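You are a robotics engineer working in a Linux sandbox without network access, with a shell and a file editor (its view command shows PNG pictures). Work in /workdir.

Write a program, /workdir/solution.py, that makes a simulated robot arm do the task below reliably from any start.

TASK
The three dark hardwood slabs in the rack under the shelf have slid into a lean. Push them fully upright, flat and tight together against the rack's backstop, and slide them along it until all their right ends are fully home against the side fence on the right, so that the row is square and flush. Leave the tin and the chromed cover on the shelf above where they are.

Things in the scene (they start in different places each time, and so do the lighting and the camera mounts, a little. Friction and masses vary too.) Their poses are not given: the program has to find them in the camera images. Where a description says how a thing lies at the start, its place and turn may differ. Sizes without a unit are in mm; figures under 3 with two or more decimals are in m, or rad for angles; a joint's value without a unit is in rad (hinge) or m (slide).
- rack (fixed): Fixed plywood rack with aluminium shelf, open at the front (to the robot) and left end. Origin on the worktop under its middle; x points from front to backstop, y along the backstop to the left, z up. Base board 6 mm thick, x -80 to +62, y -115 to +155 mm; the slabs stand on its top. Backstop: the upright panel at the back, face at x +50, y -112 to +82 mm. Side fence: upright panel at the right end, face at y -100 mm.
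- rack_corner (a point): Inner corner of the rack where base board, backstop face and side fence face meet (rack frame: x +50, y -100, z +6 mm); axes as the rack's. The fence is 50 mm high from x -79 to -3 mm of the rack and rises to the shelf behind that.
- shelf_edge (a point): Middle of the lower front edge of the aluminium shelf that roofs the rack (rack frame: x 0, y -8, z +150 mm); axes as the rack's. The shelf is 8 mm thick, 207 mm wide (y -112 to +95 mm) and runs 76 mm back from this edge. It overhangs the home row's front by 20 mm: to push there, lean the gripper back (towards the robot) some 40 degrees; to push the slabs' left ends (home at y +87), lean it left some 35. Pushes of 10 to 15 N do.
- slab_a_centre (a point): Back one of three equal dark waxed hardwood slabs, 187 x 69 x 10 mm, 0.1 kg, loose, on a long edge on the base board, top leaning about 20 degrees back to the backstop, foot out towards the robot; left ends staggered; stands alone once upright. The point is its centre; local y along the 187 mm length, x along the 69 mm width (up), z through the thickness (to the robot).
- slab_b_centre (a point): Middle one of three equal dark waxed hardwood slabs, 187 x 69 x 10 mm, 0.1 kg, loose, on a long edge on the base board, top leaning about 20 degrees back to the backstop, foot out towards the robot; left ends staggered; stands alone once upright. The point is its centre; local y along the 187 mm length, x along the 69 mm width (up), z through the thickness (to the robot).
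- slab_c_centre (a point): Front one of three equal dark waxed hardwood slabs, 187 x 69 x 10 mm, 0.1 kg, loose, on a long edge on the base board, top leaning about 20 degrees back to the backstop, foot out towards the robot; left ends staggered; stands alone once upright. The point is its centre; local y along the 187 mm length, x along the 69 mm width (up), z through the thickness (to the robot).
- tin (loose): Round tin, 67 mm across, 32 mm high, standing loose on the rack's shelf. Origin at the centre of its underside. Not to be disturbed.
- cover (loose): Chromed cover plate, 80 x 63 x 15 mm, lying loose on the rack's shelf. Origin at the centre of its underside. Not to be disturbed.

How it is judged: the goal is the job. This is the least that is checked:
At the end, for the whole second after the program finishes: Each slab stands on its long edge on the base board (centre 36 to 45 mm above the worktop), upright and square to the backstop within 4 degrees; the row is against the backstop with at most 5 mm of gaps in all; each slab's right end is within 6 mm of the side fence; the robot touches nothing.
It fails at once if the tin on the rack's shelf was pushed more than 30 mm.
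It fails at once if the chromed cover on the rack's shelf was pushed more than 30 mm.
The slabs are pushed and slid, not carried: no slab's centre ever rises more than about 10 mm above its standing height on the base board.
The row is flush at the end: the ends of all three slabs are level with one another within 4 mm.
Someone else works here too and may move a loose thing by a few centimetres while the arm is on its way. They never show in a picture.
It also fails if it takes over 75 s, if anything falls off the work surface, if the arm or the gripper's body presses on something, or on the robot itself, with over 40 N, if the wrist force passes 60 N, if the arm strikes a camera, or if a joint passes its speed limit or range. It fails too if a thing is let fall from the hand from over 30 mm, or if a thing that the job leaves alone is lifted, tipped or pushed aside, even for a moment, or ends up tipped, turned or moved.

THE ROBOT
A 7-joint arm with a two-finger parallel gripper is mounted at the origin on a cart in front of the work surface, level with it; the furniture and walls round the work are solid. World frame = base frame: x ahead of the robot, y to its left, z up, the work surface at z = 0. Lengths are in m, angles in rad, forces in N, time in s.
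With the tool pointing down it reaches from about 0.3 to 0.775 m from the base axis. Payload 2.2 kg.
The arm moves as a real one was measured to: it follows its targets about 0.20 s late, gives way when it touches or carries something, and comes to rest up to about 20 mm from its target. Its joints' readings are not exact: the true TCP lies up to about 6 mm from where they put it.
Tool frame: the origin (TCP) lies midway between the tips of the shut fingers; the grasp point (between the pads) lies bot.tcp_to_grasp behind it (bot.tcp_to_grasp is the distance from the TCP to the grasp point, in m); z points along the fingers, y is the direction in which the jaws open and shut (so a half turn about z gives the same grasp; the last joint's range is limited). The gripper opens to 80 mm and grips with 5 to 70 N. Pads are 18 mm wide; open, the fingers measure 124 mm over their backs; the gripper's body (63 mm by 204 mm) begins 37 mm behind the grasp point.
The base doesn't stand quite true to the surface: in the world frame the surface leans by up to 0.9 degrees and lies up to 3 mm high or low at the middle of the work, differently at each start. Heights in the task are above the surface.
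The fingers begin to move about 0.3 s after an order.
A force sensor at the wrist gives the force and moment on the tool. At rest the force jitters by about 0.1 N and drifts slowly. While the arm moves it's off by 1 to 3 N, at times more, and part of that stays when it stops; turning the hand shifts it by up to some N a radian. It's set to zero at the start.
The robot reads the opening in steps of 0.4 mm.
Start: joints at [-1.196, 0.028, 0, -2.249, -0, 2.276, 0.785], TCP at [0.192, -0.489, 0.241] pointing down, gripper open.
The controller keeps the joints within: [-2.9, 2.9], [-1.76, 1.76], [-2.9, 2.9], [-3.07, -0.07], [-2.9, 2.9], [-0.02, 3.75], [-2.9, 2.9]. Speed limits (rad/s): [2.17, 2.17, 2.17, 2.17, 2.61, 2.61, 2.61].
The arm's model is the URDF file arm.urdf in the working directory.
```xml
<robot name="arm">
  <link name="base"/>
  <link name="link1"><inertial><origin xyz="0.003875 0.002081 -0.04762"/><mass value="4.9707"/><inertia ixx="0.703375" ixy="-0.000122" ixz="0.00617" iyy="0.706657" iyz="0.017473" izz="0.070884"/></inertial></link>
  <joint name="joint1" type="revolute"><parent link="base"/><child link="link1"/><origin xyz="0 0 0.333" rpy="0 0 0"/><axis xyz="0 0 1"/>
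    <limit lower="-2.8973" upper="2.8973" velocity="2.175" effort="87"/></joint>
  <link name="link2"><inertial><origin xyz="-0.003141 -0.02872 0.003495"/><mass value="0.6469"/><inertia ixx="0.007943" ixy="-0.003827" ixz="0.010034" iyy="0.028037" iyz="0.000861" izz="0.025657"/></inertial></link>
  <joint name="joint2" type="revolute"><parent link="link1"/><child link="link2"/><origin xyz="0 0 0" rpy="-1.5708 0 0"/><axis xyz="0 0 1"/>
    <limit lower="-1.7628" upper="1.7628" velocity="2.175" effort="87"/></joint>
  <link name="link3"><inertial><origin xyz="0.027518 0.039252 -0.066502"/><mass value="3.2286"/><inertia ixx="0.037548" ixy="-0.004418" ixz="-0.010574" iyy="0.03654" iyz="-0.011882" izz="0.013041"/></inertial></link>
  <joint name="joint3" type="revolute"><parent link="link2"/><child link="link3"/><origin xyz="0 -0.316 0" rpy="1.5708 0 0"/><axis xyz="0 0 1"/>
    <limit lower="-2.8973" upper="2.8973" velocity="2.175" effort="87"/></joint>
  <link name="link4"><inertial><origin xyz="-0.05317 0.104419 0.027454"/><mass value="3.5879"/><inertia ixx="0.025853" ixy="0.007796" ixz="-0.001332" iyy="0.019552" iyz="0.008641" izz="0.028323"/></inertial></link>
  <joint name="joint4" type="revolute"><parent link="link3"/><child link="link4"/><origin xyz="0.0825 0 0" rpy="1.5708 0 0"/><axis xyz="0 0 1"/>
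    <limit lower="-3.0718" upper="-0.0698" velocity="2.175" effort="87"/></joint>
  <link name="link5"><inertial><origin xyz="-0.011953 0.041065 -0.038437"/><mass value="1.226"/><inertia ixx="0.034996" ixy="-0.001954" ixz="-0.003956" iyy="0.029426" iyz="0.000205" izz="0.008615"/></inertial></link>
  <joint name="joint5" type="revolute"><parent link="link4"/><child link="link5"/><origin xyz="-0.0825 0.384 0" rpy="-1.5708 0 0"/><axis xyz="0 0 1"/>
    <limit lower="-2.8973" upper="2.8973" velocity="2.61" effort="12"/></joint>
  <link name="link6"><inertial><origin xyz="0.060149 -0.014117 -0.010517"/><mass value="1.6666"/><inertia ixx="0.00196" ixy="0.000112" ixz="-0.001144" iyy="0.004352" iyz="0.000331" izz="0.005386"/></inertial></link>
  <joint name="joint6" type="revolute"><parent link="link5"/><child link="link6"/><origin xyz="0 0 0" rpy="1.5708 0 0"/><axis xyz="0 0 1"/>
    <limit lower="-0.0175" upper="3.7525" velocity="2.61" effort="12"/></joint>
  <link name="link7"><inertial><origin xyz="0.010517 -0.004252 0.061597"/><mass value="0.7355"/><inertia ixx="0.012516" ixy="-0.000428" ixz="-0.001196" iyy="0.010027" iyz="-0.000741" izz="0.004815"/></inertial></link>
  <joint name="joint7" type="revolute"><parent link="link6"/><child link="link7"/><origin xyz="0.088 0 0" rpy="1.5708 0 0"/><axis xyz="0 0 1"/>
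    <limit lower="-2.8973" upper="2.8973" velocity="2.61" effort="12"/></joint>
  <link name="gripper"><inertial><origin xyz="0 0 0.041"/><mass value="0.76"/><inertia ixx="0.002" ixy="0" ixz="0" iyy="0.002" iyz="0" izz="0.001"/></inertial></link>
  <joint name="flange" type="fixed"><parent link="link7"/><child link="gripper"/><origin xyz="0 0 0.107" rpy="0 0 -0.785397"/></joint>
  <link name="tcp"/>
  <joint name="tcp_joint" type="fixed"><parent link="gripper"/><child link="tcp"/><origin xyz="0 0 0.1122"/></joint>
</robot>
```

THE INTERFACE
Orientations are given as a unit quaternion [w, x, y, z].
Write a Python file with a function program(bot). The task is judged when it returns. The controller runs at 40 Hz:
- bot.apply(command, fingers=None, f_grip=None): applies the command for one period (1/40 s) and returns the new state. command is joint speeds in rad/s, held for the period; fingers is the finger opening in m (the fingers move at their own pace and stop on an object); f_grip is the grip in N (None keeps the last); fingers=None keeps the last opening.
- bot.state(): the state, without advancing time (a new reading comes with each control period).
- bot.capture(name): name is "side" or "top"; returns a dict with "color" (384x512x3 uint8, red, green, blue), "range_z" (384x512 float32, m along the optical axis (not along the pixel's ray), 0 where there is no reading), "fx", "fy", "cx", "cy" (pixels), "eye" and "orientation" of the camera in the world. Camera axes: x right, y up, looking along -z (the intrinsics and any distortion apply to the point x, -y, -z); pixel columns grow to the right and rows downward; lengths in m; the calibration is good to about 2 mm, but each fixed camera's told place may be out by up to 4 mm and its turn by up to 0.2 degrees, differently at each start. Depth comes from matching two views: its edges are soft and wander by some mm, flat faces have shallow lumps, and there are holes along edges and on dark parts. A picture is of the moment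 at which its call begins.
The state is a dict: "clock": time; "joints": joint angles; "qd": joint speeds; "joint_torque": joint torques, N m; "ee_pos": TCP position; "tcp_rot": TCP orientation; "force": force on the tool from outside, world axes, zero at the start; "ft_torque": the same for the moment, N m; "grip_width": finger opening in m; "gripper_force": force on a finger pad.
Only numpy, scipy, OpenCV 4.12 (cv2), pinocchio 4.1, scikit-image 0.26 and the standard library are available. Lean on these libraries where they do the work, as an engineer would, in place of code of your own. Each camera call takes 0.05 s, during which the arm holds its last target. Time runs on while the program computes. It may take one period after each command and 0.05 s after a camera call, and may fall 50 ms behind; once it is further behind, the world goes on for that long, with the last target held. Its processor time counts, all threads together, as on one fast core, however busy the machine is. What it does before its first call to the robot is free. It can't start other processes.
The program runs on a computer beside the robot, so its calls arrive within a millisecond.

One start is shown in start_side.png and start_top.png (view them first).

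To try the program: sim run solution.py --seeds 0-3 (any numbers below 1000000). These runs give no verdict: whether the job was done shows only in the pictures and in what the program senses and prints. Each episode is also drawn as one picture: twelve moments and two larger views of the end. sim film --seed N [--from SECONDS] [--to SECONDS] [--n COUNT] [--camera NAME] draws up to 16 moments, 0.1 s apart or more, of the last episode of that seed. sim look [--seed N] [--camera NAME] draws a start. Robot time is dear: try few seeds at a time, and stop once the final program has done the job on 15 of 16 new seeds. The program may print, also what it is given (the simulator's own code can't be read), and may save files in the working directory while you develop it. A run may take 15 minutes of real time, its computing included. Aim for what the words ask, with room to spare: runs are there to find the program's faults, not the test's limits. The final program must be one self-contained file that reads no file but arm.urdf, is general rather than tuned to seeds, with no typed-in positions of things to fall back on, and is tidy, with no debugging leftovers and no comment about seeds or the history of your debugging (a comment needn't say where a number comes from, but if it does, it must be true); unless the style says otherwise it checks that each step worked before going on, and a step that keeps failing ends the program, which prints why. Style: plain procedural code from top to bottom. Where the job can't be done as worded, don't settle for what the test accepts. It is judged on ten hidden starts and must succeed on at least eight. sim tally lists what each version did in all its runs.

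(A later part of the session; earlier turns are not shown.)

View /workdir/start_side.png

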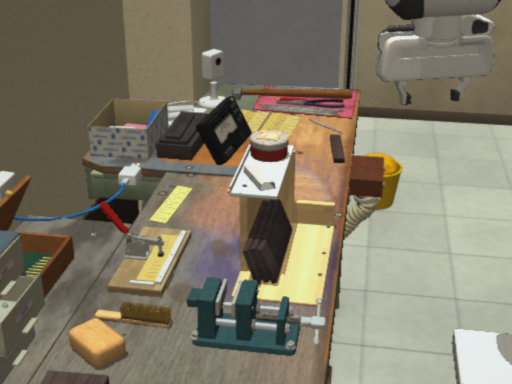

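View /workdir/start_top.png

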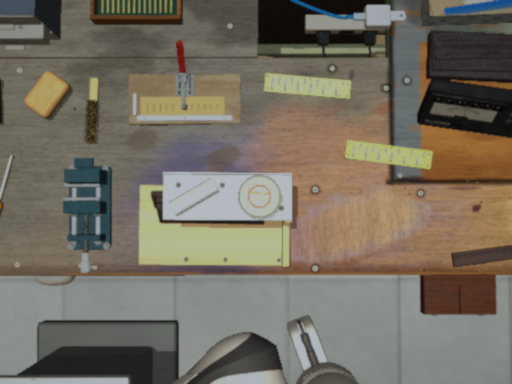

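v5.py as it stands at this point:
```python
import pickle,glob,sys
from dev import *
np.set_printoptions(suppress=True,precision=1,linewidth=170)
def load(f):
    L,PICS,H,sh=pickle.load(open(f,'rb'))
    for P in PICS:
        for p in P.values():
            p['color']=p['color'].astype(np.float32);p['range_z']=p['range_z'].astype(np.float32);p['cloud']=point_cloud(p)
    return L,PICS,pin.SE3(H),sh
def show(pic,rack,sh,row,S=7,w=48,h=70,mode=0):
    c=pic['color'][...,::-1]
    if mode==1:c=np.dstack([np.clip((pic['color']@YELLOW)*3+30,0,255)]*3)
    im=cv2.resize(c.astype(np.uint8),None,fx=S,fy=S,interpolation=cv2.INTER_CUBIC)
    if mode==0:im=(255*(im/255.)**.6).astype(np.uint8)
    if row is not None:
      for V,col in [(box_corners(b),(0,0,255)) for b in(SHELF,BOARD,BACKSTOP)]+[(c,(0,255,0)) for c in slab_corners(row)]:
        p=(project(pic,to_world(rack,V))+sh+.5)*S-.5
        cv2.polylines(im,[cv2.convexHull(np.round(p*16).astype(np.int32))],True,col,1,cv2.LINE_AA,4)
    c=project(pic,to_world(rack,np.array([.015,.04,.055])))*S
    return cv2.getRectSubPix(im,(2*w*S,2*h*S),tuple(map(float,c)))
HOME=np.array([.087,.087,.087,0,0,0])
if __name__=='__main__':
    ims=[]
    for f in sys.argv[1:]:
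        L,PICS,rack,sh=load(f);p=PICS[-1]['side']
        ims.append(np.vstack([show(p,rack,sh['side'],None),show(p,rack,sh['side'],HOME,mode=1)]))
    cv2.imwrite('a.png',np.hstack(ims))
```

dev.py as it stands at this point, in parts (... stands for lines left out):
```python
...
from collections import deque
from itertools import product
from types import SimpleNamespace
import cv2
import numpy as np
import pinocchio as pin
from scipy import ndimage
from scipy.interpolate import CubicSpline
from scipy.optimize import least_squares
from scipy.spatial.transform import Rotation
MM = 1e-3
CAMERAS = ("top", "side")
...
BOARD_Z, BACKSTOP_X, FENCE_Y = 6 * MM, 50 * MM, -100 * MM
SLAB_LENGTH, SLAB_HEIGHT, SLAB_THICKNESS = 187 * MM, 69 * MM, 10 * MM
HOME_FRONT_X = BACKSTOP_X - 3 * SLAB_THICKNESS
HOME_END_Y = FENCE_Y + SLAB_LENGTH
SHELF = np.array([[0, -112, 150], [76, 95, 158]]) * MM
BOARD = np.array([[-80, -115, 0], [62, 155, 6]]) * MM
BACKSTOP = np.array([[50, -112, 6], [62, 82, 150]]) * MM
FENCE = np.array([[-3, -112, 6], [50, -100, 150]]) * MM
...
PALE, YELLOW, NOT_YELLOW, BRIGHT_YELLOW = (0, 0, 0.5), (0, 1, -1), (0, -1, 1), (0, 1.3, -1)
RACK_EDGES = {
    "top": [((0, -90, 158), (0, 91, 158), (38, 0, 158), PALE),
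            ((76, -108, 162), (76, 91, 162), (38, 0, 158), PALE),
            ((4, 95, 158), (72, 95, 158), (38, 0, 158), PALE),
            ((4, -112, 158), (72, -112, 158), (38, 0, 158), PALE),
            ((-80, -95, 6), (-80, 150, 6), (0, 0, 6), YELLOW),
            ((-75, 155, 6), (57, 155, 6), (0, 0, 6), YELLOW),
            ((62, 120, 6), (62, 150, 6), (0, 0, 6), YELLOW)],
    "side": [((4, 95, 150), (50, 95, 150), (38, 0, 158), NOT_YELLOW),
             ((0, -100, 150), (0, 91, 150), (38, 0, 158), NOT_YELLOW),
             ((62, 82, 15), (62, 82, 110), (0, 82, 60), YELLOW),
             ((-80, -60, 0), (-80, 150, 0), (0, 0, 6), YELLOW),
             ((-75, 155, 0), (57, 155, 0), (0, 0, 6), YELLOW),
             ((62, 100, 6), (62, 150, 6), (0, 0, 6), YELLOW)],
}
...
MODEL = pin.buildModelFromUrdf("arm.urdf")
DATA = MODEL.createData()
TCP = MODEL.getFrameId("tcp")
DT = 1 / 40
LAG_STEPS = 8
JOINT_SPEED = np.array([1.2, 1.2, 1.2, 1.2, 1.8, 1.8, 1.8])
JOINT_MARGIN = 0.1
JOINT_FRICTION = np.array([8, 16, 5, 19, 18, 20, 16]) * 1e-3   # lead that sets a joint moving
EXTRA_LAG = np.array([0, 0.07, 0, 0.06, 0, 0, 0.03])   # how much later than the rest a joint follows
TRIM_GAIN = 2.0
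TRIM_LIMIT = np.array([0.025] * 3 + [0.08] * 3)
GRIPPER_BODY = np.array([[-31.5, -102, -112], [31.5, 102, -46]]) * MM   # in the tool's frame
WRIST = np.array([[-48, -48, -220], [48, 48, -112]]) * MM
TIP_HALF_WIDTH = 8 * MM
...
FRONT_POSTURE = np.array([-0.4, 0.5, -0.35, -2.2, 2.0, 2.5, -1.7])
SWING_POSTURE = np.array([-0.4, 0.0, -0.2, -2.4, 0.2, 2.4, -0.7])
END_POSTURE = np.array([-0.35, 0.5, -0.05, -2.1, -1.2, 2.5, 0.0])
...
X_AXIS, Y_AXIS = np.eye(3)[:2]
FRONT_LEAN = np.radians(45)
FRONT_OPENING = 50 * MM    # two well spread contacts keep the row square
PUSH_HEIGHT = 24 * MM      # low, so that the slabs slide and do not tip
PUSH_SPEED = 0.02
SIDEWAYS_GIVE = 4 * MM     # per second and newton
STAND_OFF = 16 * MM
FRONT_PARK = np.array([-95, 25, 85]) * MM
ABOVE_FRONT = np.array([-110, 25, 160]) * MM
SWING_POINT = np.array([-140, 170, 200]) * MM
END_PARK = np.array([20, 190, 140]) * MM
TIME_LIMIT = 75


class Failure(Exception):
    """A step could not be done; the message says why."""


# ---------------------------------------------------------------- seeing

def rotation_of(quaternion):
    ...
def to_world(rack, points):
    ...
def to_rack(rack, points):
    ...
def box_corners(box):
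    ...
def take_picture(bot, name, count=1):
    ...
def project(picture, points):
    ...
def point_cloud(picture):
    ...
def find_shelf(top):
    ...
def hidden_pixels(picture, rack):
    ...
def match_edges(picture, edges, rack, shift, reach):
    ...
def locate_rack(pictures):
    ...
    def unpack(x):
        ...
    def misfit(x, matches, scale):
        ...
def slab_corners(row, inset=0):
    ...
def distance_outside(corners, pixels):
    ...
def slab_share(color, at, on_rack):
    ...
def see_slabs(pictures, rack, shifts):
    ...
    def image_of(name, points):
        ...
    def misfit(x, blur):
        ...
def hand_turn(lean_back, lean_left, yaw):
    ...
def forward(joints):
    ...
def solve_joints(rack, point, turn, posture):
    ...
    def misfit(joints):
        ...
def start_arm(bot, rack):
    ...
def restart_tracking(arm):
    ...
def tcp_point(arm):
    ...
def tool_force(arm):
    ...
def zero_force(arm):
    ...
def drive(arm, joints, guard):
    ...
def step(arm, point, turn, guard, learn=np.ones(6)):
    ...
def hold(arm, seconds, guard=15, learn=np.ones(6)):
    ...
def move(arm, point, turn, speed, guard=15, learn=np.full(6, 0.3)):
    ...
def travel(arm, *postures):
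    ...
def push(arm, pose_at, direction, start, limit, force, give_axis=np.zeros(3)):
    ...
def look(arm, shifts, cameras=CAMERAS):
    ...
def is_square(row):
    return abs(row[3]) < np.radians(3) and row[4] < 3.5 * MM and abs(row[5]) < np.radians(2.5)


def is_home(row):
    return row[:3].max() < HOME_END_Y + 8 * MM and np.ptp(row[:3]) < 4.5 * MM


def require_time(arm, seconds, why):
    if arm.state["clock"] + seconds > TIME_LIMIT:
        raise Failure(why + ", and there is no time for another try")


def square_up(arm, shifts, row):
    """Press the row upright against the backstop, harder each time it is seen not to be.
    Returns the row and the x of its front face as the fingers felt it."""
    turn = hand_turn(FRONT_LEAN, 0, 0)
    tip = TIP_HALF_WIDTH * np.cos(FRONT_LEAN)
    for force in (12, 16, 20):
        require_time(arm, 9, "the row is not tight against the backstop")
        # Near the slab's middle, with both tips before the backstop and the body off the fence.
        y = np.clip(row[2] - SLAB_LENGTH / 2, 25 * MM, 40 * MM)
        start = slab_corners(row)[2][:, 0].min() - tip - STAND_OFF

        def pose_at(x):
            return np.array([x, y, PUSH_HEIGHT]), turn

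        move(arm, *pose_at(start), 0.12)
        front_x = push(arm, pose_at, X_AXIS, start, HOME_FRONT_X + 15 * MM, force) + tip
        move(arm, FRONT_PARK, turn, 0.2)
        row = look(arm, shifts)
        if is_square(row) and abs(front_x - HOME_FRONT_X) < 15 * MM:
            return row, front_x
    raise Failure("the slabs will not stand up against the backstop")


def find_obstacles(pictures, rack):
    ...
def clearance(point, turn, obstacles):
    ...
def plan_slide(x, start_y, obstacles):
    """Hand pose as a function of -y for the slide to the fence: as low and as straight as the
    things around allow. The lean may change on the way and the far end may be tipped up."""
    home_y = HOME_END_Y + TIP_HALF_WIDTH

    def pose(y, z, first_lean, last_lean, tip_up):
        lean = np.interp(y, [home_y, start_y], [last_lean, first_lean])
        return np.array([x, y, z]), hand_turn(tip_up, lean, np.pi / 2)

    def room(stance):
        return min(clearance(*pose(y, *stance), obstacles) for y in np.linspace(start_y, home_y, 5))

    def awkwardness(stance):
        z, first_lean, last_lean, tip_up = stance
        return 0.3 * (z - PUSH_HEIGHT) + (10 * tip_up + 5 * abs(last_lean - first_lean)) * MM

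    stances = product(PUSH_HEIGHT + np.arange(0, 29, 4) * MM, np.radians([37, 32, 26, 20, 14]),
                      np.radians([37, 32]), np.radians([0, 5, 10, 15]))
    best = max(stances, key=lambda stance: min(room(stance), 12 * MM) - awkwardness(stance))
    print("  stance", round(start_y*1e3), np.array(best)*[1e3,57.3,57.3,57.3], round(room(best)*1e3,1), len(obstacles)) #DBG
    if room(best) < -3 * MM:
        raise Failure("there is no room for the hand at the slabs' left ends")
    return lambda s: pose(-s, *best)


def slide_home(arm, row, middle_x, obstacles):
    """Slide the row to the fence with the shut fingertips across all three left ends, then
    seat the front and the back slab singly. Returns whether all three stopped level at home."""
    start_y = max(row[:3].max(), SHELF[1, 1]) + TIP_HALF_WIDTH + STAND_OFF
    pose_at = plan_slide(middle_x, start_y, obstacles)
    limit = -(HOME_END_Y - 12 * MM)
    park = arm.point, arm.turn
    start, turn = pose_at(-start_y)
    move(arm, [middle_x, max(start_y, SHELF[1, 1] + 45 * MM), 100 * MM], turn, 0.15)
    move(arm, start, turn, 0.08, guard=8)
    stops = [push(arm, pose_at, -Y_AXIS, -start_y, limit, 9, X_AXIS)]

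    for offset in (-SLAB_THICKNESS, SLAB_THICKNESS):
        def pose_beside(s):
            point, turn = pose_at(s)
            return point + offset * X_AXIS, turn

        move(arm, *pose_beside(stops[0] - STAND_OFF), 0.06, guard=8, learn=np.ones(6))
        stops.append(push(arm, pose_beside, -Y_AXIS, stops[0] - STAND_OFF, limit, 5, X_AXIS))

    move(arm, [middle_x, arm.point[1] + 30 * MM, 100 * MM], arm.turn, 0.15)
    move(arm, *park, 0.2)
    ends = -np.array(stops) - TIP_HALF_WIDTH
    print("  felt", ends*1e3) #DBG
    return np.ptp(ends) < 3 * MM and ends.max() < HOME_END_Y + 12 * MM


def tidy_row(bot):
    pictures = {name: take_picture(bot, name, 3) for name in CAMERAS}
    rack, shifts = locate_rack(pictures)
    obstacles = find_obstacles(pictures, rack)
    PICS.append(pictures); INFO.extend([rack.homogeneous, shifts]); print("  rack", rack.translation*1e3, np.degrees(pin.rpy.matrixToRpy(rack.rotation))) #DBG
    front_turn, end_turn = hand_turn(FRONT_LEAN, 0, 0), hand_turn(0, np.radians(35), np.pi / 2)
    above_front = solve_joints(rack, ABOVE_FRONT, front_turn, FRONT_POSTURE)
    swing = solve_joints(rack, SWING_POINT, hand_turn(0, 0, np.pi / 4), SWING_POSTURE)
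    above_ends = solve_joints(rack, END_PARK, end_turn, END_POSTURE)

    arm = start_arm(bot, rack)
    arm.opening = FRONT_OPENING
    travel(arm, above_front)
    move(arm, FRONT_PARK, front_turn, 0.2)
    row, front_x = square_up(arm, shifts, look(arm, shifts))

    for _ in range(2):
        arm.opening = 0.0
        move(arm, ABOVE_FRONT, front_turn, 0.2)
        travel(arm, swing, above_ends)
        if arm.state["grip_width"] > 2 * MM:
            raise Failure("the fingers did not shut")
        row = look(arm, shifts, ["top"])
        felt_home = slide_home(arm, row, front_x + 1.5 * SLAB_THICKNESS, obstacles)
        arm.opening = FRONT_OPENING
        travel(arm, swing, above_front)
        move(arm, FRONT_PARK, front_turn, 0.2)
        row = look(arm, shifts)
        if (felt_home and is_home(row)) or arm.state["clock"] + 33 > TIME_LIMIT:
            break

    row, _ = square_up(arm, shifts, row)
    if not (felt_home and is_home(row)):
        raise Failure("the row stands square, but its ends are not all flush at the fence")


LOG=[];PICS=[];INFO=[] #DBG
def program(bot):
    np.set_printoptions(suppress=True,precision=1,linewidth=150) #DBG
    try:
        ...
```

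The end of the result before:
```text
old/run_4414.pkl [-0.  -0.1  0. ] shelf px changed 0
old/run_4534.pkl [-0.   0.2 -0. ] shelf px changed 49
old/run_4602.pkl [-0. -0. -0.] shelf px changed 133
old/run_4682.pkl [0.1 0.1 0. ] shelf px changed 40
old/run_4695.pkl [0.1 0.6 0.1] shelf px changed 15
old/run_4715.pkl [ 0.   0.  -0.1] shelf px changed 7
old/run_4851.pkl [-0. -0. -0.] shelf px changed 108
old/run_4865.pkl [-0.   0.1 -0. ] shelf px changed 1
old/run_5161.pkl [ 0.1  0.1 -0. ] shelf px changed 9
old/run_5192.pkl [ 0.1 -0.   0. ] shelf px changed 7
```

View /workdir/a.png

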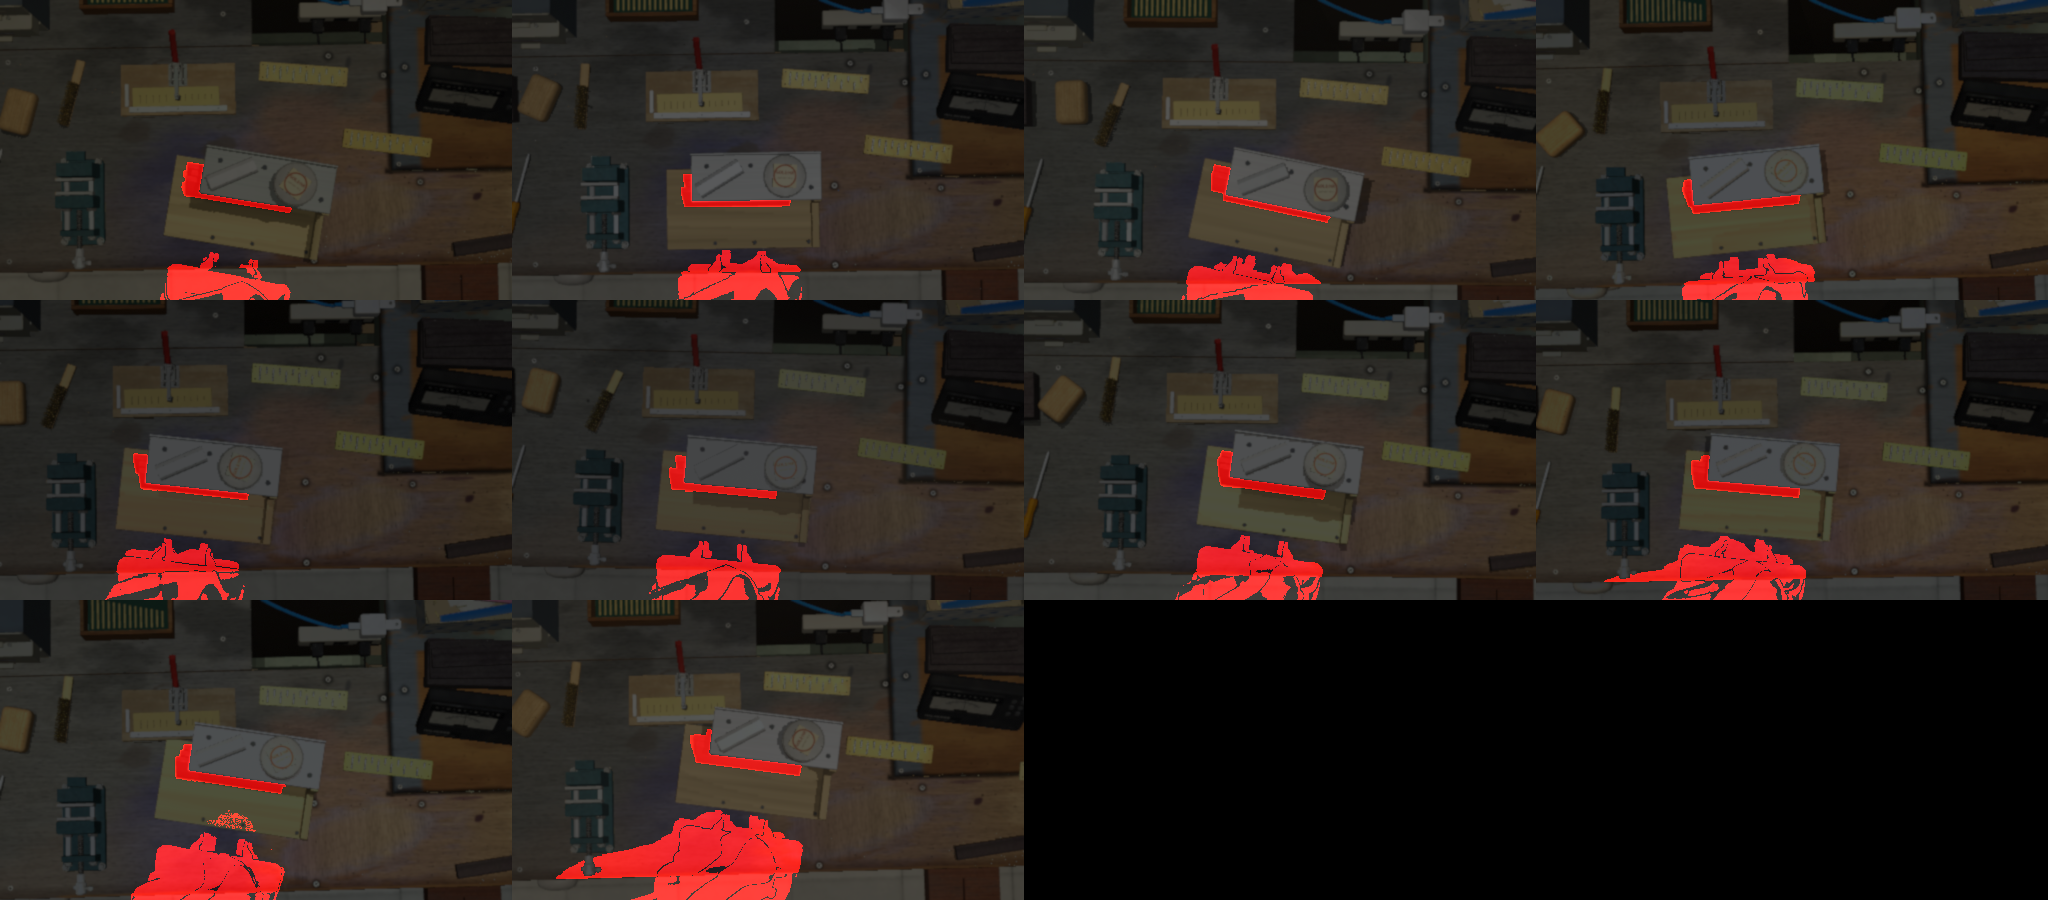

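```bash
cd /workdir; python - <<'E'
s=open('dev.py').read()
s=s.replace("np.arange(0, 29, 4) * MM, np.radians([37, 32, 26, 20, 14])","np.arange(0, 33, 4) * MM, np.radians([37, 32, 26, 20, 14, 8])")
s=s.replace('''arm.state["clock"] + 33 > TIME_LIMIT''','''arm.state["clock"] + SLIDE_AGAIN_TIME > TIME_LIMIT''')
s=s.replace("TIME_LIMIT = 75\n","TIME_LIMIT = 75\nSQUARE_UP_TIME, SLIDE_AGAIN_TIME = 10, 35   # to allow for a front push, and for a second slide too\n")
s=s.replace('''def require_time(arm, seconds, why):
    if arm.state["clock"] + seconds > TIME_LIMIT:
        raise Failure(why + ", and there is no time for another try")


''','')
s=s.replace('''        require_time(arm, 9, "the row is not tight against the backstop")
''','''        if arm.state["clock"] + SQUARE_UP_TIME > TIME_LIMIT:
            raise Failure("no time is left to press the row tight against the backstop")
''')
s=s.replace('''    print("  felt", ends*1e3) #DBG
''','''    print(f"Left ends felt at y = {np.round(ends / MM, 1)} mm (middle, front, back).")
''')
s=s.replace('''    row, _ = square_up(arm, shifts, row)
''','''    row, _ = square_up(arm, shifts, row)
    print(f"Seen at the end: left ends at y = {np.round(row[:3] / MM, 1)} mm (back to front), "
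          f"lean {np.degrees(row[3]):.1f} deg, gaps {row[4] / MM:.1f} mm.")
''')
open('dev.py','w').write(s)
open('solution.py','w').write(''.join(l for l in s.splitlines(True) if '#DBG' not in l))
E
cat solution.py; awk 'length>100' solution.py
```

```text
"""Stand the three slabs up against the rack's backstop and slide them home to the side fence.

The rack and the slabs are found in the two camera pictures. The fingertips push the front slab
low on its face until the row is upright, push all three left ends together until the fence
stops them, and press the row to the backstop once more. Each push ends on wrist force and is
checked in new pictures. Positions are in the rack's frame unless they are called world.
"""
from collections import deque
from itertools import product
from types import SimpleNamespace

import cv2
import numpy as np
import pinocchio as pin
from scipy import ndimage
from scipy.interpolate import CubicSpline
from scipy.optimize import least_squares
from scipy.spatial.transform import Rotation

MM = 1e-3
CAMERAS = ("top", "side")

# Rack and slabs, in the rack's frame.
BOARD_Z, BACKSTOP_X, FENCE_Y = 6 * MM, 50 * MM, -100 * MM
SLAB_LENGTH, SLAB_HEIGHT, SLAB_THICKNESS = 187 * MM, 69 * MM, 10 * MM
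HOME_FRONT_X = BACKSTOP_X - 3 * SLAB_THICKNESS
HOME_END_Y = FENCE_Y + SLAB_LENGTH
SHELF = np.array([[0, -112, 150], [76, 95, 158]]) * MM
BOARD = np.array([[-80, -115, 0], [62, 155, 6]]) * MM
BACKSTOP = np.array([[50, -112, 6], [62, 82, 150]]) * MM
FENCE = np.array([[-3, -112, 6], [50, -100, 150]]) * MM

# Outline edges of the rack that each camera sees: two ends and a point on the inner side (mm),
# and the mix of red, green and blue in which that side is the brighter.
PALE, YELLOW, NOT_YELLOW, BRIGHT_YELLOW = (0, 0, 0.5), (0, 1, -1), (0, -1, 1), (0, 1.3, -1)
RACK_EDGES = {
    "top": [((0, -90, 158), (0, 91, 158), (38, 0, 158), PALE),
            ((76, -108, 162), (76, 91, 162), (38, 0, 158), PALE),
            ((4, 95, 158), (72, 95, 158), (38, 0, 158), PALE),
            ((4, -112, 158), (72, -112, 158), (38, 0, 158), PALE),
            ((-80, -95, 6), (-80, 150, 6), (0, 0, 6), YELLOW),
            ((-75, 155, 6), (57, 155, 6), (0, 0, 6), YELLOW),
            ((62, 120, 6), (62, 150, 6), (0, 0, 6), YELLOW)],
    "side": [((4, 95, 150), (50, 95, 150), (38, 0, 158), NOT_YELLOW),
             ((0, -100, 150), (0, 91, 150), (38, 0, 158), NOT_YELLOW),
             ((62, 82, 15), (62, 82, 110), (0, 82, 60), YELLOW),
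             ((-80, -60, 0), (-80, 150, 0), (0, 0, 6), YELLOW),
             ((-75, 155, 0), (57, 155, 0), (0, 0, 6), YELLOW),
             ((62, 100, 6), (62, 150, 6), (0, 0, 6), YELLOW)],
}

# Arm.
MODEL = pin.buildModelFromUrdf("arm.urdf")
DATA = MODEL.createData()
TCP = MODEL.getFrameId("tcp")
DT = 1 / 40
LAG_STEPS = 8
JOINT_SPEED = np.array([1.2, 1.2, 1.2, 1.2, 1.8, 1.8, 1.8])
JOINT_MARGIN = 0.1
JOINT_FRICTION = np.array([7, 15, 4, 12, 16, 18, 15]) * 1e-3   # lead that sets a joint moving
EXTRA_LAG = np.array([0, 0.07, 0, 0.06, 0, 0, 0.03])   # how much later than the rest a joint follows
TRIM_GAIN = 2.0
TRIM_LIMIT = np.array([0.025] * 3 + [0.08] * 3)
GRIPPER_BODY = np.array([[-31.5, -102, -112], [31.5, 102, -46]]) * MM   # in the tool's frame
WRIST = np.array([[-48, -48, -220], [48, 48, -112]]) * MM
TIP_HALF_WIDTH = 8 * MM
# Postures that pick the wrist's branch for each kind of push and for swinging between them.
FRONT_POSTURE = np.array([-0.4, 0.5, -0.35, -2.2, 2.0, 2.5, -1.7])
SWING_POSTURE = np.array([-0.4, 0.0, -0.2, -2.4, 0.2, 2.4, -0.7])
END_POSTURE = np.array([-0.35, 0.5, -0.05, -2.1, -1.2, 2.5, 0.0])

# Pushes.
X_AXIS, Y_AXIS = np.eye(3)[:2]
FRONT_LEAN = np.radians(45)
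FRONT_OPENING = 50 * MM    # two well spread contacts keep the row square
PUSH_HEIGHT = 24 * MM      # low, so that the slabs slide and do not tip
PUSH_SPEED = 0.02
SIDEWAYS_GIVE = 4 * MM     # per second and newton
STAND_OFF = 16 * MM
FRONT_PARK = np.array([-95, 25, 85]) * MM
ABOVE_FRONT = np.array([-110, 25, 160]) * MM
SWING_POINT = np.array([-140, 170, 200]) * MM
END_PARK = np.array([20, 190, 140]) * MM
TIME_LIMIT = 75
SQUARE_UP_TIME, SLIDE_AGAIN_TIME = 10, 35   # to allow for a front push, and for a second slide too


class Failure(Exception):
    """A step could not be done; the message says why."""


# ---------------------------------------------------------------- seeing

def rotation_of(quaternion):
    return Rotation.from_quat(np.roll(quaternion, -1)).as_matrix()


def to_world(rack, points):
    return points @ rack.rotation.T + rack.translation


def to_rack(rack, points):
    return (points - rack.translation) @ rack.rotation


def box_corners(box):
    return np.array([[x, y, z] for x in box[:, 0] for y in box[:, 1] for z in box[:, 2]])


def take_picture(bot, name, count=1):
    """A picture with its colour averaged, and the median depth taken, over several shots."""
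    shots = [bot.capture(name) for _ in range(count)]
    picture = dict(shots[0])
    picture["color"] = np.mean([s["color"] for s in shots], axis=0, dtype=np.float32)
    depths = np.array([s["range_z"] for s in shots])
    picture["range_z"] = np.median(depths, axis=0) * (depths > 0).all(axis=0)
    picture["rotation"] = rotation_of(picture["orientation"])
    picture["cloud"] = point_cloud(picture)
    return picture


def project(picture, points):
    p = (points - picture["eye"]) @ picture["rotation"]
    return np.stack([picture["cx"] - picture["fx"] * p[..., 0] / p[..., 2],
                     picture["cy"] + picture["fy"] * p[..., 1] / p[..., 2]], axis=-1)


def point_cloud(picture):
    """World point of every pixel; NaN where there is no depth."""
    z = np.where(picture["range_z"] > 0, picture["range_z"], np.nan)
    v, u = np.indices(z.shape)
    p = np.stack([(u - picture["cx"]) / picture["fx"] * z,
                  (picture["cy"] - v) / picture["fy"] * z, -z], axis=-1)
    return p @ picture["rotation"].T + picture["eye"]


def find_shelf(top):
    """Rough rack pose from the shelf-sized rectangle at shelf height in the top view."""
    cloud = top["cloud"]
    high = (cloud[..., 2] > SHELF[0, 2] - 15 * MM) & (cloud[..., 2] < SHELF[1, 2] + 50 * MM)
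    labels, count = ndimage.label(ndimage.binary_closing(high, iterations=2))
    size = SHELF[1] - SHELF[0]
    best_error, best = 40 * MM, None
    for label in range(1, count + 1):
        points = cloud[(labels == label) & high][:, :2].astype(np.float32)
        if len(points) < 1000:
            continue
        centre, (depth, width), angle = cv2.minAreaRect(points)
        if depth > width:
            depth, width, angle = width, depth, angle + 90
        error = abs(depth - size[0]) + abs(width - size[1])
        if error < best_error:
            turn = pin.rpy.rpyToMatrix(0, 0, np.radians((angle + 90) % 180 - 90))
            origin = np.array([*centre, 0]) - turn @ (SHELF.mean(axis=0) * [1, 1, 0])
            best_error, best = error, pin.SE3(turn, origin)
    if best is None:
        raise Failure("the rack's shelf is not to be seen in the top view")
    return best


def hidden_pixels(picture, rack):
    """Where something that stands clear of the rack, or the arm, may be in the way."""
    cloud = to_rack(rack, picture["cloud"])
    beside = (cloud[..., 1] > BOARD[1, 1] + 30 * MM) & (cloud[..., 2] > 30 * MM)
    above = cloud[..., 2] > SHELF[1, 2] + 60 * MM
    return ndimage.binary_dilation(beside | above, iterations=5)


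def match_edges(picture, edges, rack, shift, reach):
    """Model points along the edges, their outward image normals and the bright-to-dark
    step found within `reach` pixels of each."""
    steps = np.arange(-reach, reach + 0.01, 0.25)
    hidden = hidden_pixels(picture, rack)
    points, normals, found = [], [], []
    for a, b, inside, mix in edges:
        a, b, inside = np.array([a, b, inside]) * MM
        model = np.linspace(a, b, int(np.linalg.norm(b - a) / (5 * MM)))
        pixels = project(picture, to_world(rack, model)) + shift
        along = pixels[-1] - pixels[0]
        normal = np.array([along[1], -along[0]]) / np.linalg.norm(along)
        normal *= np.sign(normal @ (pixels[0] - project(picture, to_world(rack, inside))))
        scan = pixels[:, None] + steps[:, None] * normal
        profile = ndimage.map_coordinates(picture["color"] @ mix,
                                          [scan[..., 1], scan[..., 0]], order=1)
        fall = -ndimage.gaussian_filter1d(profile, 3, axis=1, order=1, mode="nearest")
        clear = (fall.max(axis=1) > 1) & ~hidden[tuple(pixels.round().astype(int).T[::-1])]
        points.append(model[clear])
        normals.append(np.tile(normal, (clear.sum(), 1)))
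        found.append((pixels + steps[fall.argmax(axis=1), None] * normal)[clear])
    return np.vstack(points), np.vstack(normals), np.vstack(found)


def locate_rack(pictures):
    """Rack pose in the world, and for each camera the pixel shift that takes up its
    calibration error."""
    rough = find_shelf(pictures["top"])
    spread = np.array([0.02, 0.02, 0.002, 0.008, 0.008, 0.1, 1.5, 1.5, 1.5, 1.5])

    def unpack(x):
        rack = rough * pin.SE3(pin.exp3(x[3:6]), x[:3])
        return rack, dict(zip(CAMERAS, x[6:].reshape(2, 2)))

    def misfit(x, matches, scale):
        rack, shifts = unpack(x)
        errors = []
        for name, (points, normals, found) in matches.items():
            pixels = project(pictures[name], to_world(rack, points)) + shifts[name]
            errors.append(((pixels - found) * normals).sum(axis=1))
        return np.concatenate([0.4 * scale * np.arctan(np.concatenate(errors) / scale), x / spread])

    x = np.zeros(len(spread))
    for reach in (9, 6, 3, 2):
        rack, shifts = unpack(x)
        matches = {name: match_edges(pictures[name], RACK_EDGES[name], rack, shifts[name], reach)
                   for name in CAMERAS}
        fit = least_squares(misfit, x, args=(matches, reach / 2), x_scale=spread, max_nfev=15)
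        x = fit.x
    if np.sum(np.abs(fit.fun) < 0.3) < 200:
        raise Failure("the rack's outline does not fit the pictures")
    return unpack(x)


def slab_corners(row, inset=0):
    """Corners of the back, middle and front slab. `row` holds their three left ends' y,
    their lean, the sum of the gaps and the front slab's turn about the vertical."""
    ends, lean, gap, turn = row[:3], row[3], row[4], row[5]
    upright = box_corners(np.array([[-SLAB_THICKNESS, inset - SLAB_LENGTH, inset / 2],
                                    [0, -inset, SLAB_HEIGHT - inset]]))
    leaning = upright @ pin.rpy.rpyToMatrix(0, lean, 0).T
    slabs = []
    for i, end in enumerate(ends):
        share = (i + 1) / 3
        foot = BACKSTOP_X - SLAB_HEIGHT * np.sin(lean) - i * SLAB_THICKNESS / np.cos(lean)
        corners = leaning + [foot - share * gap, end, BOARD_Z]
        corners[:, 0] -= share * turn * (leaning[:, 1] + SLAB_LENGTH / 2)
        slabs.append(corners)
    return slabs


def distance_outside(corners, pixels):
    """Signed distance of pixels from the convex outline of projected corners."""
    hull = corners[cv2.convexHull(corners.astype(np.float32), returnPoints=False)[:, 0]]
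    sides = np.roll(hull, -1, axis=0) - hull
    normals = sides[:, ::-1] * [1, -1] / np.linalg.norm(sides, axis=1, keepdims=True)
    return (normals @ pixels.T - (hull * normals).sum(axis=1)[:, None]).max(axis=0)


def slab_share(color, at, on_rack):
    """How much of each pixel in `at` is slab. Plywood is brighter and yellower than the slabs
    even in shadow; the levels are taken from the pixels that have the rack behind them."""
    tone = (color @ BRIGHT_YELLOW).astype(np.float32)
    slab, lit = np.percentile(tone[at][on_rack], [2, 90])
    slab = min(slab, 0.3 * lit)   # there may be no slab in sight
    limit = slab + 0.22 * (lit - slab)
    least, most = cv2.erode(tone, np.ones((5, 5)))[at], cv2.dilate(tone, np.ones((5, 5)))[at]
    share = np.where(most < limit, 1, (most - tone[at]) / np.maximum(most - least, 1))
    return share * (cv2.erode(tone, np.ones((3, 3)))[at] < limit)


def see_slabs(pictures, rack, shifts):
    """Fit the row (see slab_corners) to the dark silhouette in the pictures. Returns the
    row and the share of the silhouette that it fails to explain."""
    def image_of(name, points):
        return project(pictures[name], to_world(rack, points)) + shifts[name]

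    views = []
    for name in pictures:
        space = image_of(name, box_corners(np.array([[-35, -100, 6], [50, 175, 80]]) * MM))
        low, high = space.min(axis=0).astype(int), space.max(axis=0).astype(int)
        pixels = np.mgrid[low[0]:high[0], low[1]:high[1]].reshape(2, -1).T
        depth_in = [-distance_outside(image_of(name, box_corners(part)), pixels)
                    for part in (SHELF, BOARD, BACKSTOP, FENCE)]
        keep = (distance_outside(space, pixels) < 0) & (depth_in[0] < -2)
        keep &= ~hidden_pixels(pictures[name], rack)[pixels[:, 1], pixels[:, 0]]
        pixels, on_rack = pixels[keep], np.max(depth_in[1:], axis=0)[keep] > 1.5
        dark = slab_share(pictures[name]["color"], (pixels[:, 1], pixels[:, 0]), on_rack)
        views.append((name, pixels.astype(float), dark, on_rack))

    # After the row come the silhouette's own small errors: how far the rounded edges and the
    # blur draw it in (m, pixels), and how far it lies to the side of the rack's fit (pixels).
    usual, spread = np.array([2.5 * MM, 0.3, 0]), np.array([0.3 * MM, 0.1, 0.15])

    def misfit(x, blur):
        errors = []
        for name, pixels, dark, on_rack in views:
            outside = np.min([distance_outside(image_of(name, corners) + [x[8], 0], pixels)
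                              for corners in slab_corners(x[:6], x[6])], axis=0)
            error = np.clip(0.5 - (outside + x[7]) / blur, 0, 1) - dark
            errors.append(np.where(on_rack, error, np.maximum(error, 0)))
        return np.concatenate(errors + [0.3 * (x[6:] - usual) / spread])

    guesses = [np.array([end, end, end, lean, 0, 0, *usual])
               for end in HOME_END_Y + np.arange(0, 81, 10) * MM for lean in (0, 0.17, 0.35)]
    x = min(guesses, key=lambda guess: np.sum(misfit(guess, 2) ** 2))
    for blur in (5, 2.5):
        fit = least_squares(misfit, x, args=(blur,), max_nfev=20, ftol=1e-4,
                            x_scale=[MM, MM, MM, 0.02, MM, 0.01, MM, 0.5, 0.5])
        x = fit.x
    return x[:6], np.sum(np.abs(fit.fun) > 0.6) / max(1, sum(np.sum(v[2] * v[3]) for v in views))


# ---------------------------------------------------------------- moving

def hand_turn(lean_back, lean_left, yaw):
    """Tool orientation: pointing down, jaws along y turned by `yaw`, then leaned."""
    return pin.rpy.rpyToMatrix(-lean_left, -lean_back, 0) @ pin.rpy.rpyToMatrix(np.pi, 0, yaw)


def forward(joints):
    pin.framesForwardKinematics(MODEL, DATA, joints)
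    return DATA.oMf[TCP].copy()


def solve_joints(rack, point, turn, posture):
    """Joint angles, within their limits and near `posture`, that put the TCP at a pose."""
    goal = rack * pin.SE3(turn, np.asarray(point))

    def misfit(joints):
        return np.concatenate([pin.log6(forward(joints).actInv(goal)).vector,
                               0.003 * (joints - posture)])

    fit = least_squares(misfit, posture, bounds=(MODEL.lowerPositionLimit + 2 * JOINT_MARGIN,
                                                 MODEL.upperPositionLimit - 2 * JOINT_MARGIN))
    if np.abs(fit.fun[:6]).max() > 2 * MM:
        raise Failure("the rack is out of the arm's reach")
    return fit.x


def start_arm(bot, rack):
    """The arm's running record. `point` and `turn` are the wanted pose of the TCP; `heading`,
    when set, is the sense in which each joint is about to turn."""
    state = bot.state()
    arm = SimpleNamespace(bot=bot, rack=rack, state=state, joints=np.array(state["joints"]),
                          friction=np.zeros(7), lead=np.zeros(7), heading=None, opening=None,
                          force_zero=np.array(state["force"]))
    restart_tracking(arm)
    return arm


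def restart_tracking(arm):
    pose = arm.rack.actInv(forward(arm.joints))
    arm.point, arm.turn, arm.trim = pose.translation.copy(), pose.rotation.copy(), np.zeros(6)
    arm.wanted = deque([(arm.point, arm.turn)] * LAG_STEPS, maxlen=LAG_STEPS)


def tcp_point(arm):
    return to_rack(arm.rack, arm.state["ee_pos"])


def tool_force(arm):
    return (arm.state["force"] - arm.force_zero) @ arm.rack.rotation


def zero_force(arm):
    arm.force_zero = np.array(arm.state["force"])


def drive(arm, joints, guard):
    """One control period towards joint angles, leading each joint by its friction and lag."""
    if np.any(joints < MODEL.lowerPositionLimit + JOINT_MARGIN) or \
            np.any(joints > MODEL.upperPositionLimit - JOINT_MARGIN):
        raise Failure("a joint would leave its range")
    change = joints - arm.joints
    change /= max(1, np.max(np.abs(change) / (JOINT_SPEED * DT)))
    flip = 6 * change if arm.heading is None else JOINT_FRICTION * arm.heading - arm.friction
    arm.friction = np.clip(arm.friction + np.clip(flip, -0.3 * DT, 0.3 * DT),
                           -JOINT_FRICTION, JOINT_FRICTION)
    lead = arm.friction + EXTRA_LAG * change / DT
    arm.state = arm.bot.apply((change + lead - arm.lead) / DT, fingers=arm.opening)
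    arm.joints, arm.lead = arm.joints + change, lead
    if np.linalg.norm(tool_force(arm)) > guard:
        raise Failure("the hand ran into something")


def joint_change(arm, start, goal):
    """Least change of the joints that takes the TCP from one world pose to another nearby."""
    twist = np.concatenate([goal.translation - start.translation,
                            pin.log3(goal.rotation @ start.rotation.T)])
    jacobian = pin.computeFrameJacobian(MODEL, DATA, arm.joints, TCP, pin.LOCAL_WORLD_ALIGNED)
    return np.linalg.pinv(jacobian) @ twist


def step(arm, point, turn, guard, learn=np.ones(6)):
    """One control period towards a pose. The tracking error is integrated into a trim, on
    each axis by the share that `learn` gives."""
    due_point, due_turn = arm.wanted[0]
    facing = arm.rack.rotation.T @ rotation_of(arm.state["tcp_rot"])
    error = np.concatenate([due_point - tcp_point(arm), pin.log3(due_turn @ facing.T)])
    arm.trim = np.clip(arm.trim + TRIM_GAIN * DT * learn * error, -TRIM_LIMIT, TRIM_LIMIT)
    arm.point, arm.turn = point, turn
    arm.wanted.append((point, turn))

    goal = arm.rack * pin.SE3(pin.exp3(arm.trim[3:]) @ turn, point + arm.trim[:3])
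    drive(arm, arm.joints + joint_change(arm, forward(arm.joints), goal), guard)


def hold(arm, seconds, guard=15, learn=np.ones(6)):
    for _ in range(round(seconds / DT)):
        step(arm, arm.point, arm.turn, guard, learn)


def move(arm, point, turn, speed, guard=15, learn=np.full(6, 0.3)):
    """Straight move with a smooth start and stop."""
    start, start_turn = arm.point, arm.turn
    way, swing = np.asarray(point) - start, pin.log3(turn @ start_turn.T)
    seconds = max(0.5, np.pi / 2 * np.linalg.norm(way) / speed, 2 * np.linalg.norm(swing))
    for t in np.linspace(0, 1, round(seconds / DT) + 1)[1:]:
        share = (1 - np.cos(np.pi * t)) / 2
        step(arm, start + share * way, pin.exp3(share * swing) @ start_turn, guard, learn)


def travel(arm, *postures):
    """Smooth move in joint space through the given joint angles."""
    knots = np.array([arm.joints, *postures])
    lengths = np.max(np.abs(np.diff(knots, axis=0)) / JOINT_SPEED, axis=1)
    path = CubicSpline(np.append(0, np.cumsum(lengths)) / lengths.sum(), knots)
    seconds = max(1.0, 1.7 * lengths.sum())
    for t in np.linspace(0, 1, round(seconds / DT) + 1)[1:]:
        drive(arm, path((1 - np.cos(np.pi * t)) / 2), guard=20)
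    for _ in range(LAG_STEPS):
        drive(arm, arm.joints, guard=20)
    restart_tracking(arm)
    zero_force(arm)


def push(arm, pose_at, direction, start, limit, force, give_axis=np.zeros(3)):
    """Advance along pose_at(s), where s is the TCP's place along `direction`, from `start`
    until `force` stops it, then back off. Once stopped, the hand gives way along `give_axis`
    so as not to load the slabs sideways. Returns the s at which it was stopped."""
    # Taking up the joints' friction beforehand keeps the hand from swerving as it sets off.
    here, ahead = (arm.rack * pin.SE3(*pose_at(s)[::-1]) for s in (start, start + 10 * MM))
    arm.heading = np.tanh(joint_change(arm, here, ahead) / 0.002)
    hold(arm, 0.7)
    zero_force(arm)
    across, frozen = np.append(1 - np.abs(direction), np.ones(3)), np.zeros(6)
    recent = deque([tcp_point(arm) @ direction], maxlen=6)
    s, resistance, give, pressed = start, 0, 0, 0
    while pressed < 0.25:
        if recent[-1] > limit or s > limit + 50 * MM:
            raise Failure("a push met no firm resistance")
        stalled = resistance > 3 and recent[-1] - recent[0] < 0.8 * MM
        if stalled:
            sideways = tool_force(arm) @ give_axis
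            give += SIDEWAYS_GIVE * DT * (sideways - np.clip(sideways, -0.7, 0.7))
            give = np.clip(give, -10 * MM, 10 * MM)
        if resistance < force:
            s += PUSH_SPEED * DT * np.clip(1.6 - resistance / force, 0, 1)
        if stalled and resistance > 0.9 * force:
            pressed += DT
        point, turn = pose_at(s)
        step(arm, point + give * give_axis, turn, force + 15, frozen if stalled else across)
        resistance += 0.4 * (-tool_force(arm) @ direction - resistance)
        recent.append(tcp_point(arm) @ direction)
    stop, arm.heading = recent[-1], None
    point, turn = pose_at(stop - STAND_OFF)
    move(arm, point, turn, 0.06, force + 15, frozen)
    hold(arm, 0.25, force + 15, frozen)
    return stop


# ---------------------------------------------------------------- the job

def look(arm, shifts, cameras=CAMERAS):
    """The row as it stands now (see slab_corners)."""
    for _ in range(3):
        hold(arm, 0.3)
        pictures = {name: take_picture(arm.bot, name, 2) for name in cameras}
        row, unexplained = see_slabs(pictures, arm.rack, shifts)
        if unexplained < 0.25:
            return row
    raise Failure("the slabs do not look like a standing row; one may have fallen over")


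def is_square(row):
    return abs(row[3]) < np.radians(3) and row[4] < 3.5 * MM and abs(row[5]) < np.radians(2.5)


def is_home(row):
    return row[:3].max() < HOME_END_Y + 8 * MM and np.ptp(row[:3]) < 4.5 * MM


def square_up(arm, shifts, row):
    """Press the row upright against the backstop, harder each time it is seen not to be.
    Returns the row and the x of its front face as the fingers felt it."""
    turn = hand_turn(FRONT_LEAN, 0, 0)
    tip = TIP_HALF_WIDTH * np.cos(FRONT_LEAN)
    for force in (12, 16, 20):
        if arm.state["clock"] + SQUARE_UP_TIME > TIME_LIMIT:
            raise Failure("no time is left to press the row tight against the backstop")
        # Near the slab's middle, with both tips before the backstop and the body off the fence.
        y = np.clip(row[2] - SLAB_LENGTH / 2, 25 * MM, 40 * MM)
        start = slab_corners(row)[2][:, 0].min() - tip - STAND_OFF

        def pose_at(x):
            return np.array([x, y, PUSH_HEIGHT]), turn

        move(arm, *pose_at(start), 0.12)
        front_x = push(arm, pose_at, X_AXIS, start, HOME_FRONT_X + 15 * MM, force) + tip
        move(arm, FRONT_PARK, turn, 0.2)
        row = look(arm, shifts)
        if is_square(row) and abs(front_x - HOME_FRONT_X) < 15 * MM:
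            return row, front_x
    raise Failure("the slabs will not stand up against the backstop")


def find_obstacles(pictures, rack):
    """Points that the hand must miss at the rack's left end: what the cameras see standing
    beside and behind the rack, the backstop's end, and the shelf's end with its load."""
    cloud = to_rack(rack, np.vstack([p["cloud"].reshape(-1, 3) for p in pictures.values()]))
    low, high = np.array([[-100, 90, 20], [170, 300, 140]]) * MM
    cloud = cloud[np.all((cloud > low) & (cloud < high), axis=1)]
    cloud = cloud[(cloud[:, 0] > SHELF[1, 0] + 15 * MM) | (cloud[:, 1] > BOARD[1, 1] + 20 * MM)]
    cells, counts = np.unique(np.round(cloud / (5 * MM)), axis=0, return_counts=True)
    backstop_end = np.linspace([50, 82, 6], [50, 82, 150], 30) * MM
    shelf_end = np.linspace([35, 95, 150], [35, 95, 175], 6) * MM
    return np.vstack([cells[counts > 1] * 5 * MM, backstop_end, shelf_end])


def clearance(point, turn, obstacles):
    """Least distance of the gripper's body and the wrist from the obstacles, from the top
    of the slabs under the fingertips and from the base board; negative if they overlap."""
    slab_top = [point[0], point[1] - TIP_HALF_WIDTH, BOARD_Z + SLAB_HEIGHT]
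    slab_tops = slab_top + np.outer([-1.5, 1.5], X_AXIS) * SLAB_THICKNESS
    local = (np.vstack([obstacles, slab_tops]) - point) @ turn
    least = (box_corners(GRIPPER_BODY) @ turn.T + point)[:, 2].min() - BOARD_Z
    for low, high in (GRIPPER_BODY, WRIST):
        beyond = np.maximum(low - local, local - high)
        distance = np.linalg.norm(np.maximum(beyond, 0), axis=1) + np.minimum(beyond.max(axis=1), 0)
        least = min(least, distance.min())
    return least


def plan_slide(x, start_y, obstacles):
    """Hand pose as a function of -y for the slide to the fence: as low and as straight as the
    things around allow. The lean may change on the way and the far end may be tipped up."""
    home_y = HOME_END_Y + TIP_HALF_WIDTH

    def pose(y, z, first_lean, last_lean, tip_up):
        lean = np.interp(y, [home_y, start_y], [last_lean, first_lean])
        return np.array([x, y, z]), hand_turn(tip_up, lean, np.pi / 2)

    def room(stance):
        return min(clearance(*pose(y, *stance), obstacles) for y in np.linspace(start_y, home_y, 5))

    def awkwardness(stance):
        z, first_lean, last_lean, tip_up = stance
        return 0.3 * (z - PUSH_HEIGHT) + (10 * tip_up + 5 * abs(last_lean - first_lean)) * MM

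    stances = product(PUSH_HEIGHT + np.arange(0, 33, 4) * MM, np.radians([37, 32, 26, 20, 14, 8]),
                      np.radians([37, 32]), np.radians([0, 5, 10, 15]))
    best = max(stances, key=lambda stance: min(room(stance), 12 * MM) - awkwardness(stance))
    if room(best) < -3 * MM:
        raise Failure("there is no room for the hand at the slabs' left ends")
    return lambda s: pose(-s, *best)


def slide_home(arm, row, middle_x, obstacles):
    """Slide the row to the fence with the shut fingertips across all three left ends, then
    seat the front and the back slab singly. Returns whether all three stopped level at home."""
    start_y = max(row[:3].max(), SHELF[1, 1]) + TIP_HALF_WIDTH + STAND_OFF
    pose_at = plan_slide(middle_x, start_y, obstacles)
    limit = -(HOME_END_Y - 12 * MM)
    park = arm.point, arm.turn
    start, turn = pose_at(-start_y)
    move(arm, [middle_x, max(start_y, SHELF[1, 1] + 45 * MM), 100 * MM], turn, 0.15)
    move(arm, start, turn, 0.08, guard=8)
    stops = [push(arm, pose_at, -Y_AXIS, -start_y, limit, 9, X_AXIS)]

    for offset in (-SLAB_THICKNESS, SLAB_THICKNESS):
        def pose_beside(s):
            point, turn = pose_at(s)
            return point + offset * X_AXIS, turn

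        move(arm, *pose_beside(stops[0] - STAND_OFF), 0.06, guard=8, learn=np.ones(6))
        stops.append(push(arm, pose_beside, -Y_AXIS, stops[0] - STAND_OFF, limit, 5, X_AXIS))

    move(arm, [middle_x, arm.point[1] + 30 * MM, 100 * MM], arm.turn, 0.15)
    move(arm, *park, 0.2)
    ends = -np.array(stops) - TIP_HALF_WIDTH
    print(f"Left ends felt at y = {np.round(ends / MM, 1)} mm (middle, front, back).")
    return np.ptp(ends) < 3 * MM and ends.max() < HOME_END_Y + 12 * MM


def tidy_row(bot):
    pictures = {name: take_picture(bot, name, 3) for name in CAMERAS}
    rack, shifts = locate_rack(pictures)
    obstacles = find_obstacles(pictures, rack)
    front_turn, end_turn = hand_turn(FRONT_LEAN, 0, 0), hand_turn(0, np.radians(35), np.pi / 2)
    above_front = solve_joints(rack, ABOVE_FRONT, front_turn, FRONT_POSTURE)
    swing = solve_joints(rack, SWING_POINT, hand_turn(0, 0, np.pi / 4), SWING_POSTURE)
    above_ends = solve_joints(rack, END_PARK, end_turn, END_POSTURE)

    arm = start_arm(bot, rack)
    arm.opening = FRONT_OPENING
    travel(arm, above_front)
    move(arm, FRONT_PARK, front_turn, 0.2)
    row, front_x = square_up(arm, shifts, look(arm, shifts))

    for _ in range(2):
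        arm.opening = 0.0
        move(arm, ABOVE_FRONT, front_turn, 0.2)
        travel(arm, swing, above_ends)
        if arm.state["grip_width"] > 2 * MM:
            raise Failure("the fingers did not shut")
        row = look(arm, shifts, ["top"])
        felt_home = slide_home(arm, row, front_x + 1.5 * SLAB_THICKNESS, obstacles)
        arm.opening = FRONT_OPENING
        travel(arm, swing, above_front)
        move(arm, FRONT_PARK, front_turn, 0.2)
        row = look(arm, shifts)
        if (felt_home and is_home(row)) or arm.state["clock"] + SLIDE_AGAIN_TIME > TIME_LIMIT:
            break

    row, _ = square_up(arm, shifts, row)
    print(f"Seen at the end: left ends at y = {np.round(row[:3] / MM, 1)} mm (back to front), "
          f"lean {np.degrees(row[3]):.1f} deg, gaps {row[4] / MM:.1f} mm.")
    if not (felt_home and is_home(row)):
        raise Failure("the row stands square, but its ends are not all flush at the fence")


def program(bot):
    try:
        tidy_row(bot)
        print("Done: the row is upright, tight and home.")
    except Failure as failure:
        print(f"Stopped: {failure}.")
EXTRA_LAG = np.array([0, 0.07, 0, 0.06, 0, 0, 0.03])   # how much later than the rest a joint follows
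```

```bash
cd /workdir; python - <<'E'
s=open('dev.py').read()
s=s.replace("# how much later than the rest a joint follows","# a joint's lag beyond the others', s")
s=s.replace("# lead that sets a joint moving","# lead that sets a joint moving, rad")
s=s.replace('''the front slab's turn about the vertical."""''','''the front slab's turn about the vertical. `inset` draws
    the ends and the long edges in, to stand for their rounding."""''')
s=s.replace('''    return x[:6], np.sum(np.abs(fit.fun) > 0.6) / max(1, sum(np.sum(v[2] * v[3]) for v in views))''','''    silhouette = sum(np.sum(dark[on_rack]) for _, _, dark, on_rack in views)
    return x[:6], np.sum(np.abs(fit.fun) > 0.6) / max(silhouette, 400)''')
s=s.replace("def take_picture(bot, name, count=1)","def take_picture(bot, name, count)")
s=s.replace('''    if np.sum(np.abs(fit.fun) < 0.3) < 200:''','''    print("  inliers", np.sum(np.abs(fit.fun) < 0.3), len(fit.fun)) #DBG
    if np.sum(np.abs(fit.fun) < 0.3) < 150:''')
s=s.replace('''stops them, and press the row to the backstop once more. Each push ends on wrist force and is
checked in new pictures. Positions are in the rack's frame unless they are called world.''','''stops them, seat the outer two slabs singly, and press the row to the backstop once more. Each
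push ends on wrist force, and each stage is checked in new pictures. Positions are in the rack's
frame unless they are called world.''')
open('dev.py','w').write(s)
open('solution.py','w').write(''.join(l for l in s.splitlines(True) if '#DBG' not in l))
E
python - <<'E'
from v5 import *
for f in sorted(glob.glob('old/run_*')): locate_rack(load(f)[1][0])
E
sim run solution.py --seeds 100-103
```

```text
  inliers 324 329
  inliers 311 312
  inliers 312 318
  inliers 287 293
  inliers 290 299
  inliers 305 308
  inliers 301 321
  inliers 300 303
  inliers 294 313
  inliers 315 326
seed 100: ran (45.13 s, 0.78 s of it while the program computed)
  peaks (forces smoothed over 0.04 s; joint_speed as a share of its limit): {'wrist_N': 15.08, 'joint_speed': 0.64}
  printed:
    Left ends felt at y = [88.3 88.5 88.4] mm (middle, front, back).
    Seen at the end: left ends at y = [89.1 89.7 89.7] mm (back to front), lean -0.5 deg, gaps 1.0 mm.
    Done: the row is upright, tight and home.
seed 101: ran (47.13 s, 1.11 s of it while the program computed)
  peaks (forces smoothed over 0.04 s; joint_speed as a share of its limit): {'wrist_N': 14.76, 'joint_speed': 0.64}
  printed:
    Left ends felt at y = [85.1 85.5 85.5] mm (middle, front, back).
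    Seen at the end: left ends at y = [86.9 86.7 86.8] mm (back to front), lean -0.3 deg, gaps 0.1 mm.
    Done: the row is upright, tight and home.
seed 102: ran (45.98 s, 1.07 s of it while the program computed)
  peaks (forces smoothed over 0.04 s; joint_speed as a share of its limit): {'wrist_N': 14.11, 'joint_speed': 0.64}
  printed:
    Left ends felt at y = [84.  84.2 84. ] mm (middle, front, back).
    Seen at the end: left ends at y = [86.8 88.5 88.2] mm (back to front), lean -0.4 deg, gaps 0.8 mm.
    Done: the row is upright, tight and home.
seed 103: ran (46.83 s, 0.98 s of it while the program computed)
  peaks (forces smoothed over 0.04 s; joint_speed as a share of its limit): {'wrist_N': 14.72, 'joint_speed': 0.64}
  printed:
    Left ends felt at y = [76.3 76.6 76.7] mm (middle, front, back).
    Seen at the end: left ends at y = [88.6 88.6 88.4] mm (back to front), lean 0.3 deg, gaps -0.7 mm.
    Done: the row is upright, tight and home.
seed 100 drawn, picture: /workdir/pics/film_27_100.png
seed 101 drawn, picture: /workdir/pics/film_27_101.png
seed 102 drawn, picture: /workdir/pics/film_27_102.png
seed 103 drawn, picture: /workdir/pics/film_27_103.png
4 run
```

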